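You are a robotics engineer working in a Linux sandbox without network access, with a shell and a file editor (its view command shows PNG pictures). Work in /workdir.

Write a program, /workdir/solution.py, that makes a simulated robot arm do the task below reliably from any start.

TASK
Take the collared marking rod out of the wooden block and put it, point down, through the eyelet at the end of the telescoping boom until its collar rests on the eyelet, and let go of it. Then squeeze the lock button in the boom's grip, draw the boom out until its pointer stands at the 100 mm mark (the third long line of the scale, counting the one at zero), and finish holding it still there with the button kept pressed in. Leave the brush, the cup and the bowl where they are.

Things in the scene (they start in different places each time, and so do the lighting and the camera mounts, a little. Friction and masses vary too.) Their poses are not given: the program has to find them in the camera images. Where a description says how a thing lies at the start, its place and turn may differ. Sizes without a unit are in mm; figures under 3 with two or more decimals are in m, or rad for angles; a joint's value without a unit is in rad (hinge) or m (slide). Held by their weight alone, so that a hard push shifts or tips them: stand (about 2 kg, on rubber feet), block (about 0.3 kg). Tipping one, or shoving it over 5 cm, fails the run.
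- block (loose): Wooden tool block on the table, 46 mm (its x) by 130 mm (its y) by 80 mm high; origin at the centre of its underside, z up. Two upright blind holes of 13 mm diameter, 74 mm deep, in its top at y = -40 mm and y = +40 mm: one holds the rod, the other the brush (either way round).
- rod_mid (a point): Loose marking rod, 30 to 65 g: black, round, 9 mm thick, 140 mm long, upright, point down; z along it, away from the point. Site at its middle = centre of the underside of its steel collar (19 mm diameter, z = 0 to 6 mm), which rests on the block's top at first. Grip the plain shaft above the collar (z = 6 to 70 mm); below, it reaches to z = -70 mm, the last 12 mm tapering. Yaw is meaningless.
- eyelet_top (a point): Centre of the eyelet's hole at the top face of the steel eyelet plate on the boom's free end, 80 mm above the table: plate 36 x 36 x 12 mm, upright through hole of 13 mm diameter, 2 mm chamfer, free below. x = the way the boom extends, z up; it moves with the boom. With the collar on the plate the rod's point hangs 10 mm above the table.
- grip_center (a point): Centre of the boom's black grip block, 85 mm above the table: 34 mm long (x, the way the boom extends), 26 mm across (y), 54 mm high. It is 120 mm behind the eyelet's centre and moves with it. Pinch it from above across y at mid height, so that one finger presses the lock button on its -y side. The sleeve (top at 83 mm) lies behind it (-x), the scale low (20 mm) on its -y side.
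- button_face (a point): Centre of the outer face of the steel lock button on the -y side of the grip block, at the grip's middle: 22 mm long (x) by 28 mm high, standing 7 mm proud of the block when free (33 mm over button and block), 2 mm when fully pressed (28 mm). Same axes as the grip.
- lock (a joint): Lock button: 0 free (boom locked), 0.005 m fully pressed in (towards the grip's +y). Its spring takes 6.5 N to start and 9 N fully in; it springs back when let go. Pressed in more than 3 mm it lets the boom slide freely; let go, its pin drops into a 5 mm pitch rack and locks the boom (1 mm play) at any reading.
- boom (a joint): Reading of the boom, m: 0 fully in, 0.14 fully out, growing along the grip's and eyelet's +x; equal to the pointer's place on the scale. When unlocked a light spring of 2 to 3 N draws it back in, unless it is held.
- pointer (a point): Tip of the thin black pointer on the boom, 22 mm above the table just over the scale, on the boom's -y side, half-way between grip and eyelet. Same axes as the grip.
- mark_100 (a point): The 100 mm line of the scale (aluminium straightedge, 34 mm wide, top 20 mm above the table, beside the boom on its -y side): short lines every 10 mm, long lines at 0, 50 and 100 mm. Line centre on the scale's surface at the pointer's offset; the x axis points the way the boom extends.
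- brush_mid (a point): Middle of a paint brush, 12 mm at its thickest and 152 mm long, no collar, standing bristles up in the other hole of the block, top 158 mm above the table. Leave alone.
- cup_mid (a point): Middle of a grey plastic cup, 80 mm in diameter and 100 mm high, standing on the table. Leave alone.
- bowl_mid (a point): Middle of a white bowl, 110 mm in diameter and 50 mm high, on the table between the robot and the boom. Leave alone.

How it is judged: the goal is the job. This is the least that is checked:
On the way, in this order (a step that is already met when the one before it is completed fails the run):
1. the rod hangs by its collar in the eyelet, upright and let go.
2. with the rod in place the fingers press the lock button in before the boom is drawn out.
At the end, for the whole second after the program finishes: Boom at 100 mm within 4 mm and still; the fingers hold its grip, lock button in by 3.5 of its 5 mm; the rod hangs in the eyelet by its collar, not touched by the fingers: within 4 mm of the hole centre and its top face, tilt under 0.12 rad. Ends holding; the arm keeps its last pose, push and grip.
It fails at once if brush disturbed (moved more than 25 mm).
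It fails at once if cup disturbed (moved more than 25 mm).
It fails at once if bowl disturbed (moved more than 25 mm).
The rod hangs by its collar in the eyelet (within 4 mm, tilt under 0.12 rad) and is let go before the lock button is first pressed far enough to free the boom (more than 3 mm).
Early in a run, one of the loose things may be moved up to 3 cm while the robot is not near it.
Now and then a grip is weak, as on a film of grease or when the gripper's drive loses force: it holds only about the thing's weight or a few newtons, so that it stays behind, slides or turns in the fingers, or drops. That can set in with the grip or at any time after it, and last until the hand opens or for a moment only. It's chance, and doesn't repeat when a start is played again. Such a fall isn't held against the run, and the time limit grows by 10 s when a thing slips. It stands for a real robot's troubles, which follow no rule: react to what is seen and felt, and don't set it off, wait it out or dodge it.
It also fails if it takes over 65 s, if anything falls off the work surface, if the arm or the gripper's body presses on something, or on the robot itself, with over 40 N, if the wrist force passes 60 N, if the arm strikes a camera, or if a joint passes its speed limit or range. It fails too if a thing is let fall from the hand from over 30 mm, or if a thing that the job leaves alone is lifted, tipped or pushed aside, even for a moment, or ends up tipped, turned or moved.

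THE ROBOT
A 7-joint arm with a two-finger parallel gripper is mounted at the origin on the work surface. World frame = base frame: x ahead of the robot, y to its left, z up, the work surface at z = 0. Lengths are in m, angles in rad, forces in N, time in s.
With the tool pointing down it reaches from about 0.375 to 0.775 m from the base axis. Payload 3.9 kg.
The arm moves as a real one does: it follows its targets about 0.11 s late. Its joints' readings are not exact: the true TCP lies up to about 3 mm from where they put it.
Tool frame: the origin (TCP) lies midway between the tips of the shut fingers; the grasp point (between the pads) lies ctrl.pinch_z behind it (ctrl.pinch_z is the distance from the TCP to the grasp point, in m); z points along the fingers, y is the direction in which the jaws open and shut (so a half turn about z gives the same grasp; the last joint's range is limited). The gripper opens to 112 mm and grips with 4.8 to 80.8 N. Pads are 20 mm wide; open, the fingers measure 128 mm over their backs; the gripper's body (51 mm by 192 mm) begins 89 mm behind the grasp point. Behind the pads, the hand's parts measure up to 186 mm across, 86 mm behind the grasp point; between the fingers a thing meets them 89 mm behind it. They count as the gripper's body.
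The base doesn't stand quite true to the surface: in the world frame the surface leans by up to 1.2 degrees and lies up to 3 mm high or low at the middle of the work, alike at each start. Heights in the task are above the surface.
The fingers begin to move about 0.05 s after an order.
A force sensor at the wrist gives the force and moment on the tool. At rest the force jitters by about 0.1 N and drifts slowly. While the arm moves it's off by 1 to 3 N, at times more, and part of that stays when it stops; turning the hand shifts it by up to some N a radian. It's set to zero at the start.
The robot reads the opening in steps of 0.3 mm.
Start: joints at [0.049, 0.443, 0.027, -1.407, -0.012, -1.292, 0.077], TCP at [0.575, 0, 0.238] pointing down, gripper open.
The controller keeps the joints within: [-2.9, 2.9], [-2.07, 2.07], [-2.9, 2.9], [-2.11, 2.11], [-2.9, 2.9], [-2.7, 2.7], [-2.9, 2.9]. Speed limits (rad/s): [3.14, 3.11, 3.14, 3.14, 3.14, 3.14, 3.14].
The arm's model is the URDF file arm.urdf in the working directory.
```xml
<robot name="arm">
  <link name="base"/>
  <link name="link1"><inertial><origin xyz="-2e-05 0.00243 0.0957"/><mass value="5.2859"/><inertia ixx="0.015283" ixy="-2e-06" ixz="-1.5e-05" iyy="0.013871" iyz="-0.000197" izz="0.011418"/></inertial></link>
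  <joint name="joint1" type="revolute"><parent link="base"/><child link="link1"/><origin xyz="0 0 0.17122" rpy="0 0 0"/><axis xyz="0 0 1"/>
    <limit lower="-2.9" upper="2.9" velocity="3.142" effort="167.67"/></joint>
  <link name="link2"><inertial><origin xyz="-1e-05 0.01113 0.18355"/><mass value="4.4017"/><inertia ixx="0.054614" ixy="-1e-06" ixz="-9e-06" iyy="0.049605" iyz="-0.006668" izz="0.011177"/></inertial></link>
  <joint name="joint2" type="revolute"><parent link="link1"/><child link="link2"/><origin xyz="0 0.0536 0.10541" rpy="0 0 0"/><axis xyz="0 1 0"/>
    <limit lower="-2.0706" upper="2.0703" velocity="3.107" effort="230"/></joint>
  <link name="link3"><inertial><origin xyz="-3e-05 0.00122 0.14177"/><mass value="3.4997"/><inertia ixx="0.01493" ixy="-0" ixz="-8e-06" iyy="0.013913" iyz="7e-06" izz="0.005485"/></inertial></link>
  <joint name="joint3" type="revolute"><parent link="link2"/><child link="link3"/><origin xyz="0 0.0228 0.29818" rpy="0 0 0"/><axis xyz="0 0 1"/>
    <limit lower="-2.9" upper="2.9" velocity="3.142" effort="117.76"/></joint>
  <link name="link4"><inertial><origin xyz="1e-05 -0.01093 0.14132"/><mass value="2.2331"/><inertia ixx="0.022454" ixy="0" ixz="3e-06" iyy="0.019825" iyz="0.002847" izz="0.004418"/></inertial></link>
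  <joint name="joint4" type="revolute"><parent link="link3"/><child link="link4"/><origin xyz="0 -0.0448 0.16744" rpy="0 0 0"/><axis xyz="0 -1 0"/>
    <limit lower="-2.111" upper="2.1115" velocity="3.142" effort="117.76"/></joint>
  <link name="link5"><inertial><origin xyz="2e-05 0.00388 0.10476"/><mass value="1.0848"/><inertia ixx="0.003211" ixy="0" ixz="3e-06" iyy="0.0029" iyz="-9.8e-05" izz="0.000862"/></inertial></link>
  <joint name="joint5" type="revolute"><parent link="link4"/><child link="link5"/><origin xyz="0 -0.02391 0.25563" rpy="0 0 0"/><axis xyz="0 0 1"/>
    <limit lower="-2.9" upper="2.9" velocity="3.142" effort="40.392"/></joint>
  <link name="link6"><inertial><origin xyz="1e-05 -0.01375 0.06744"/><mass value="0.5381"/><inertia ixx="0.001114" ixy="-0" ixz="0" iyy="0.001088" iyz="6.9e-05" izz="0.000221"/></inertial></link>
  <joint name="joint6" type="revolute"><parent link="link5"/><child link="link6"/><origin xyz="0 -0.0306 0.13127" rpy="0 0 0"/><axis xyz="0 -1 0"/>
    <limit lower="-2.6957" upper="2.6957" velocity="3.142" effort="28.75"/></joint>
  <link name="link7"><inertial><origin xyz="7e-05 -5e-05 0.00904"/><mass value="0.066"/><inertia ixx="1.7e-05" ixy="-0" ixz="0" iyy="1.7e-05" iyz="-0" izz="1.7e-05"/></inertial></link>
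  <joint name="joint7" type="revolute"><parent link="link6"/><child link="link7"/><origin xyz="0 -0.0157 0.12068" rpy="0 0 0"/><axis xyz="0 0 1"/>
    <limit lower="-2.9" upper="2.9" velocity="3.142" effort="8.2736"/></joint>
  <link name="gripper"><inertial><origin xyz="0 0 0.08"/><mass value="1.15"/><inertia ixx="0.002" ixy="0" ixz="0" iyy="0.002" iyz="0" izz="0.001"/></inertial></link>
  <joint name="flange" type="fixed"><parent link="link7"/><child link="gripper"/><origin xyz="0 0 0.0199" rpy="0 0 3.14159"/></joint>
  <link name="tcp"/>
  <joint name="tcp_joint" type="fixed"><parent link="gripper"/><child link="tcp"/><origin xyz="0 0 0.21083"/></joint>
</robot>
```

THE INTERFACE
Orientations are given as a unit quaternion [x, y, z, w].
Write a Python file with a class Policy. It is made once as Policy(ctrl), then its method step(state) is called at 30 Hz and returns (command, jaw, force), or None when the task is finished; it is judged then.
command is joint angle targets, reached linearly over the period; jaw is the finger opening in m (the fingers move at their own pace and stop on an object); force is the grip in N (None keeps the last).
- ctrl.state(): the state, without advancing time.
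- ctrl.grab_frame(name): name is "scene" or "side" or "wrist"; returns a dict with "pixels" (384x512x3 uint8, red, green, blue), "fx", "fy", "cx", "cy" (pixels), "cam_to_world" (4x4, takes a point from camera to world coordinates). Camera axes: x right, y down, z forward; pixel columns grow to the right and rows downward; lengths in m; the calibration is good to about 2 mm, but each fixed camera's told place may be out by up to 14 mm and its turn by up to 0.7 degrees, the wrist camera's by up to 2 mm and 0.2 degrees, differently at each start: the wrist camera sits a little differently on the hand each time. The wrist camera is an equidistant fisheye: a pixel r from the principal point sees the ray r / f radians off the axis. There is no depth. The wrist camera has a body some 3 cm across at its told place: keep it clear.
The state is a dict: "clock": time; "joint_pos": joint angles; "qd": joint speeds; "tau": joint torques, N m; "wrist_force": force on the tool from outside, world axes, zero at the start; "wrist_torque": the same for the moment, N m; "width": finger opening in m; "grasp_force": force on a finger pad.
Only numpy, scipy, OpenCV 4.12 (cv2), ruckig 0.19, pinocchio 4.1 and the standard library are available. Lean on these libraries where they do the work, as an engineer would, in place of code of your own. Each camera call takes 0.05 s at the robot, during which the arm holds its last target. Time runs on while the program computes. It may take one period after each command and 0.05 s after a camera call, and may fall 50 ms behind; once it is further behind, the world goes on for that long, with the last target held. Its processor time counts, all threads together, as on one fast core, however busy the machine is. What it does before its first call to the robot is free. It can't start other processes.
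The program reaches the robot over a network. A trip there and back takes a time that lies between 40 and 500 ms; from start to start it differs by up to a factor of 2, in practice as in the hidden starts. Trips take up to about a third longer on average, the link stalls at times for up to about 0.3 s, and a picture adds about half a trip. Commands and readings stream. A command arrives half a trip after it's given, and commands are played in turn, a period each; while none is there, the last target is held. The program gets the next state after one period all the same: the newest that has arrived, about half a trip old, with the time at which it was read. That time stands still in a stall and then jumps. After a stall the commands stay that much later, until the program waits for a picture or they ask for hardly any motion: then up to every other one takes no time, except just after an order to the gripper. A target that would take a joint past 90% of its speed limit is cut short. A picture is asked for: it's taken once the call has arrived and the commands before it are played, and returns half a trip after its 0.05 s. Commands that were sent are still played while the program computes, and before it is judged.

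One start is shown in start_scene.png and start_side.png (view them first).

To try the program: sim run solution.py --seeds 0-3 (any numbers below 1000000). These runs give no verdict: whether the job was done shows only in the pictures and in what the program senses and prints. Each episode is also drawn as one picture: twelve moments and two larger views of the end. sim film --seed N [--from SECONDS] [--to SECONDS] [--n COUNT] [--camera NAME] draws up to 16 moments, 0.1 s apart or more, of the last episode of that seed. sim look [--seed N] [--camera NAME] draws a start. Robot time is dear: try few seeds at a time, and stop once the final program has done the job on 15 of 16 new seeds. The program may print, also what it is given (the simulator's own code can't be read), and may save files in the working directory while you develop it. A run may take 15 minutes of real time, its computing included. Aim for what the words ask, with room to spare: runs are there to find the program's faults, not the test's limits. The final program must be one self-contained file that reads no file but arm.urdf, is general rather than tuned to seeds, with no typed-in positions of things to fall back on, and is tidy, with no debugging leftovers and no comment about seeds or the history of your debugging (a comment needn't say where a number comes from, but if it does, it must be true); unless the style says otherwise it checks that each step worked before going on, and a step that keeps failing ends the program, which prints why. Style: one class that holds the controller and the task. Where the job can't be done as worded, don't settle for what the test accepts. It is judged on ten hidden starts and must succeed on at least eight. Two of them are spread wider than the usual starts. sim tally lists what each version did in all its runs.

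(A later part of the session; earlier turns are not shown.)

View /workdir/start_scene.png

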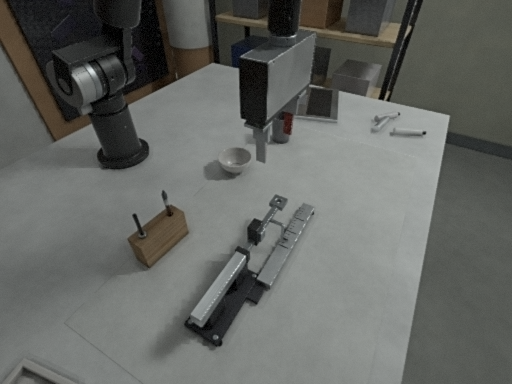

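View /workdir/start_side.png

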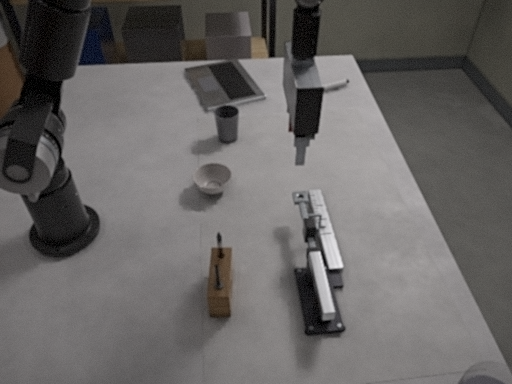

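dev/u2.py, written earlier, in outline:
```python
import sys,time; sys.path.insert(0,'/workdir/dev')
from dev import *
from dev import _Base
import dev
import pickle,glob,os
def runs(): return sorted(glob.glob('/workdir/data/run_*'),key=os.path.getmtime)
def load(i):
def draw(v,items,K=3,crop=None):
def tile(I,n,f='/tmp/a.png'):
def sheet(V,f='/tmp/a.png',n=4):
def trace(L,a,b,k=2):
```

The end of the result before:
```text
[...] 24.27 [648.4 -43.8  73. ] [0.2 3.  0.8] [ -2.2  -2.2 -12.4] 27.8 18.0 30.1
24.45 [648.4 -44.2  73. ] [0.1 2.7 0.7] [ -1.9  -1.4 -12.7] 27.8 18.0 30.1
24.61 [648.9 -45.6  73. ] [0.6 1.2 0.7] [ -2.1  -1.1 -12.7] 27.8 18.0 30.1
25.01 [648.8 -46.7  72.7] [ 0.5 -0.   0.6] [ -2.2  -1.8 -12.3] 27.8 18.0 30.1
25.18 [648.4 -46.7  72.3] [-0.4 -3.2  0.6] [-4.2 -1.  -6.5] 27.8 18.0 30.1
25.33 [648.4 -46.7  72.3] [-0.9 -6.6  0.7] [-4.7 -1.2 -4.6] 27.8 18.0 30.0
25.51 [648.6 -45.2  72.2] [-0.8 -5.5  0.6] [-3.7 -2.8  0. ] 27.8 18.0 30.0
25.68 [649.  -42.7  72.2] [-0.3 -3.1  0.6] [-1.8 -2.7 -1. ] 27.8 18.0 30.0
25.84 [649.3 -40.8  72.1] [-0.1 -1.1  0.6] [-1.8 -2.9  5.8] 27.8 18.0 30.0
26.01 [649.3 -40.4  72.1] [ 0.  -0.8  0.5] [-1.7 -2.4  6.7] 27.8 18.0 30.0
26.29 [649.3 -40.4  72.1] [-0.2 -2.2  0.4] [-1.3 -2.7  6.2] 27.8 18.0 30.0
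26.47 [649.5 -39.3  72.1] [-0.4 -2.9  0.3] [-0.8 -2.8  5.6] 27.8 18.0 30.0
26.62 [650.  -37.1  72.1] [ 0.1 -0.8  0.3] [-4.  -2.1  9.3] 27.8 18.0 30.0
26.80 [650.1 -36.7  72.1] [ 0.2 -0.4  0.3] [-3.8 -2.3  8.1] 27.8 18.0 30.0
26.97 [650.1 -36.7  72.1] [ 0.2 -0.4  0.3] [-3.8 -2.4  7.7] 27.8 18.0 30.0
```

```bash
cd /workdir/dev; python - <<'EOF'
from u2 import *
J=[]
for n in ('647','660','652','648'):
    V,L=load(f'../data/run_216872{n}.pkl')
    k=(L[:,11]==0)&(L[:,12]>20)&(L[:,0]<16); G=L[k]; print(n,'grip z',G[0,3],'touch z',G[-3,3],G[-3,7:10],'peak',G[:,9].max())
    for v in V[5:9]:
        J.append(cv2.resize(v['rgb'][175:290,265:345,::-1].astype('u1'),None,fx=3,fy=3,interpolation=cv2.INTER_CUBIC))
        h=from_hand(v); z=np.arange(-16,62,2)*MM
        P=z[:,None,None]*Z+np.array([-1.5,0,1.5])[:,None]*MM*Y+v['held'][0]*X
        print(' '.join(f'{x*100:3.0f}' for x in sample(brightness(v),project(h,P)).mean(1)))
print(' '.join(f'{x*1000:3.0f}' for x in z))
tile(J,8)
EOF
```

View /tmp/a.png

```text
647 grip z 0.09913763169446024 touch z 0.10229552303313064 [-2.3502  0.0331  9.5147] peak 10.841338793871698
 44  47  48  43  41  42  46  46  42  40  43  38  37  40  44  47  50  49  48  49  44  46  48  47  48  46  46  43  45  49  31  30  30  29  31  38  50  71  68
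 46  50  51  46  43  45  49  49  45  42  48  47  44  45  47  51  51  50  47  51  43  46  47  46  50  46  44  45  45  49  35  32  27  35  31  35  50  95  90
 49  52  53  48  45  47  49  49  45  46  45  43  45  47  48  54  54  51  52  52  46  49  47  50  52  50  48  45  46  49  33  28  31  33  29  38  47  53  51
 48  51  51  47  48  48  50  48  46  45  46  43  43  45  49  52  51  50  50  53  48  48  48  51  50  49  45  46  48  49  35  33  29  33  29  36  49  78  64
660 grip z 0.10070535445355505 touch z 0.10353408941079509 [-1.1431 -1.389   9.3004] peak 11.544458907887165
 42  42  40  39  39  38  36  37  35  38  41  45  40  36  40  39  40  47  43  47  47  41  42  49  48  48  48  42  29  33  36  34  35  29  29  56 111  93  91
 47  49  44  41  42  42  40  37  36  42  44  48  43  41  41  44  43  49  47  49  50  46  45  50  49  48  51  45  37  36  33  34  37  33  32  58 111  93  93
 50  51  48  46  44  43  44  45  44  44  46  46  44  40  42  46  45  48  45  48  48  45  44  50  48  45  50  47  36  29  32  33  36  30  35  41  57  49  53
 50  50  47  43  43  45  47  43  42  43  47  48  44  42  45  45  44  45  48  51  45  45  48  49  49  49  51  44  40  35  37  35  39  34  30  50  95  83  83
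652 grip z 0.09896701230764865 touch z 0.1030580549036586 [ 0.4163 -1.3126  7.8377] peak 9.421016495444162
 43  41  39  37  41  38  39  34  38  42  43  40  39  42  40  39  36  35  39  41  43  38  40  37  46  41  38  40  36  34  32  31  34  36  42  66  95  94  66
 49  46  43  42  42  44  40  40  40  46  43  40  42  45  45  39  39  40  42  43  45  41  42  41  43  43  43  42  38  33  33  33  36  37  46  65  96  96  67
 54  52  50  50  48  48  50  50  50  50  49  47  46  47  50  47  44  45  49  51  52  46  50  48  53  48  47  49  44  40  35  38  37  43  51  54  58  55  46
 51  48  48  50  50  47  50  49  47  47  48  48  45  48  54  48  44  46  46  53  51  46  50  46  52  46  47  48  44  39  38  38  38  42  50  65  90  84  58
648 grip z 0.10855003091907642 touch z 0.1298172669100399 [-2.8295  6.8916 30.2676] peak 35.601518338133474
 43  42  41  42  44  40  38  40  40  39  38  39  35  39  40  40  39  38  39  41  40  40  37  39  28  34  26  25  20  20  15  30  68  70  64  60  58  75  73
 44  45  43  42  43  43  41  42  42  42  41  32  28  32  31  29  31  22  24  26  57  58  56  53  59  58  61  63  65  67  69  72  72  71  66  62  58  74  70
 47  47  45  45  46  43  41  42  41  41  43  35  29  28  32  32  29  24  25  26  42  41  35  38  42  39  37  39  43  41  46  43  44  47  57  46  47  57  63
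 61  70  70  59  53  53  50  43  38  31  28  27  28  30  29  25  23  17  34  61  72  67  61  60  61  62  66  68  70  67  63  56  51  47  53  50  51  61  68
-16 -14 -12 -10  -8  -6  -4  -2   0   2   4   6   8  10  12  14  16  18  20  22  24  26  28  30  32  34  36  38  40  42  44  46  48  50  52  54  56  58  60
```

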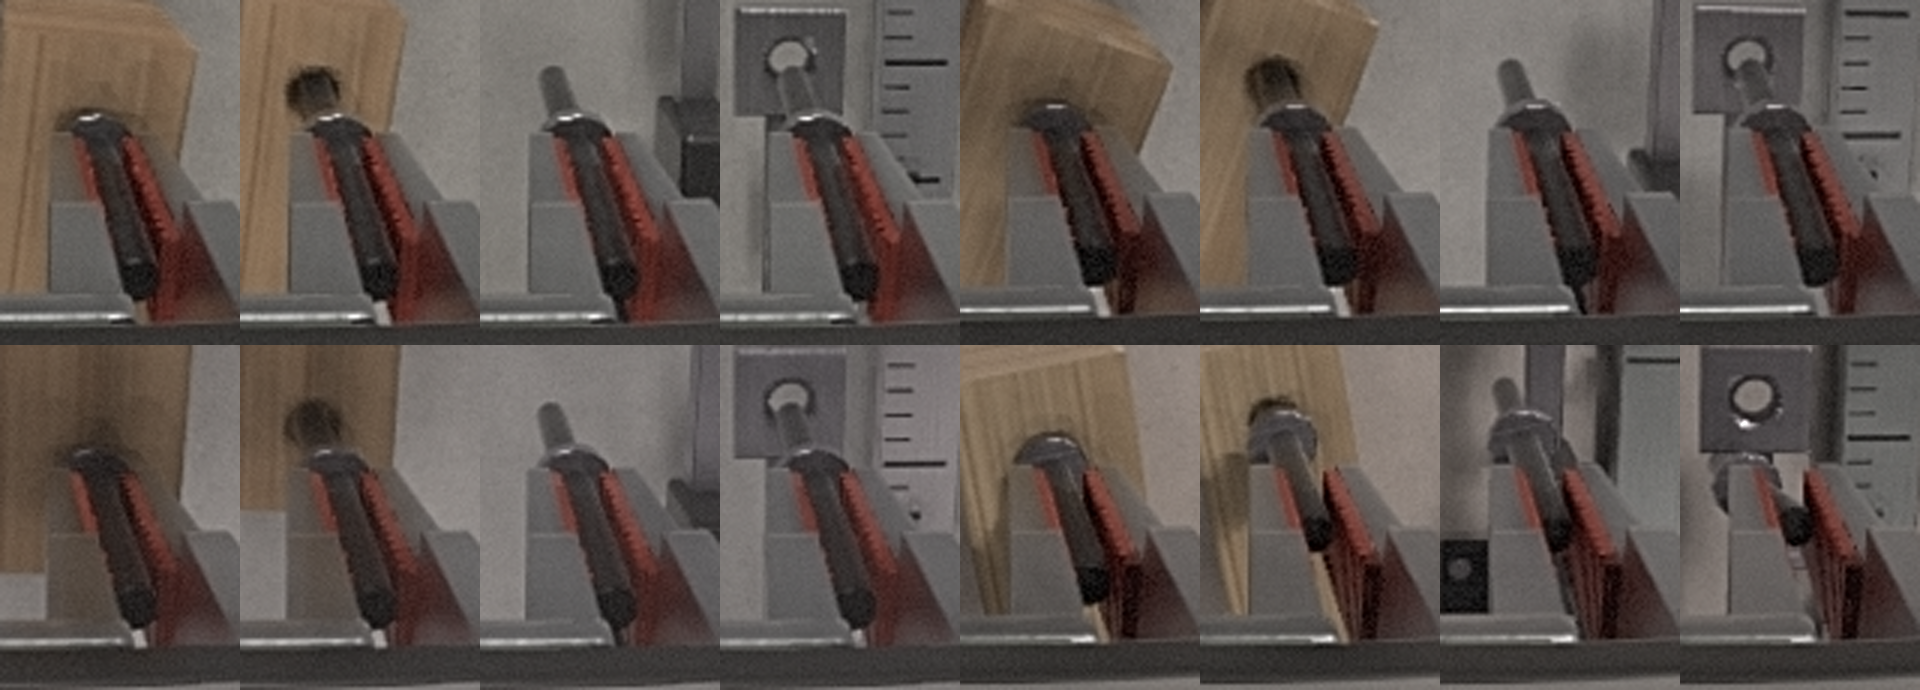

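```bash
cd /workdir/dev; cat > t3.py <<'EOF'
from u2 import *
sets=[(load(f'../data/run_216872{n}.pkl')[0][5:9]) for n in ('647','660','652','648')]
V=load(0)[0][4:8]
for v in V: v['held']=np.array([-.0006,0,-.021,0,0,0,0])
sets.append(V)
S=np.arange(-10,46)*MM
for VV in sets:
  for k,v in enumerate(VV):
    h=from_hand(v); img=cv2.GaussianBlur(brightness(v),(0,0),.7); sc=[]; t=time.process_time()
    for s in S:
        p=v['held']-np.r_[0,0,s,0,0,0,0]; r=rod_model(p,eye_of(h)); px,al,n=in_picture(h,r,p)
        i,o=(sample(img,(px+a*n)[None])[0] for a in (-1.5,1.5)); c=np.log((o+.1)/(i+.1)); c=np.where(r[:,9]==EITHER,abs(c),c)
        c=np.tanh(c/.3)*~hidden_by_hand(h,place(p,r[:,:3])); c*=(r[:,11]==CAP)|(r[:,11]==COLLAR)|((abs(r[:,5])<.5)&(r[:,11]==POINT))
        sc.append([c[r[:,11]==j].sum()/max(6,(c[r[:,11]==j]!=0).sum()) for j in (POINT,COLLAR,CAP)])
    sc=np.array(sc); tot=sc@[k>1,1,2]; b=tot.argmax()
    print(k,(S[sc.argmax(0)]*1e3).round(),sc.max(0).round(2),'best',round(S[b]*1e3),tot[b].round(2),'second',tot[abs(S-S[b])>.007].max().round(2),round(time.process_time()-t,2))
  print()
EOF
python t3.py
```

```text
0 [14.  4. -1.] [0.12 0.68 0.68] best -1 1.87 second 1.09 0.17
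1 [ 1. -8. -1.] [0.96 0.94 0.69] best -1 2.1 second 1.36 0.11
2 [ 0. -8. -2.] [0.76 0.97 0.67] best -1 2.86 second 1.87 0.11
3 [ 4. -8. -1.] [0.38 0.97 0.71] best -1 2.41 second 1.47 0.11

0 [10. -6.  2.] [0.24 0.57 0.77] best 2 2.06 second 0.6 0.1
1 [ 9. -6.  2.] [0.94 0.89 0.62] best 2 1.96 second 0.88 0.1
2 [ 2. -4.  2.] [0.84 0.93 0.58] best 1 2.71 second 1.24 0.1
3 [ 5. -6.  2.] [0.55 0.89 0.57] best 2 2.26 second 1.04 0.11

0 [17. -6.  2.] [0.08 0.54 0.58] best 2 1.52 second 0.76 0.11
1 [11. 45.  2.] [0.82 0.68 0.58] best 2 1.77 second 1.04 0.11
2 [ 4. -4.  2.] [0.82 0.84 0.55] best 2 2.69 second 1.5 0.11
3 [ 5. -5.  2.] [0.5  0.8  0.61] best 2 2.27 second 1.18 0.11

0 [45.  6.  9.] [0.25 0.69 0.85] best 10 2.32 second 0.59 0.1
1 [10. 33. 34.] [0.95 0.69 0.86] best 34 2.42 second 0.6 0.12
2 [34. 26. 34.] [0.86 0.67 0.86] best 34 3.18 second 1.57 0.1
3 [-5. -8. 37.] [0.34 0.69 0.78] best 37 1.98 second 0.38 0.1

0 [-10.   7.   3.] [0.   0.55 0.59] best 3 1.71 second 0.75 0.1
1 [ 4. -3.  3.] [0.77 0.69 0.73] best 3 2.06 second 0.78 0.1
2 [ 6. -4.  3.] [0.87 0.65 0.61] best 3 2.34 second 1.36 0.11
3 [ 6. -3.  3.] [0.44 0.49 0.69] best 4 2.22 second 0.95 0.1
```

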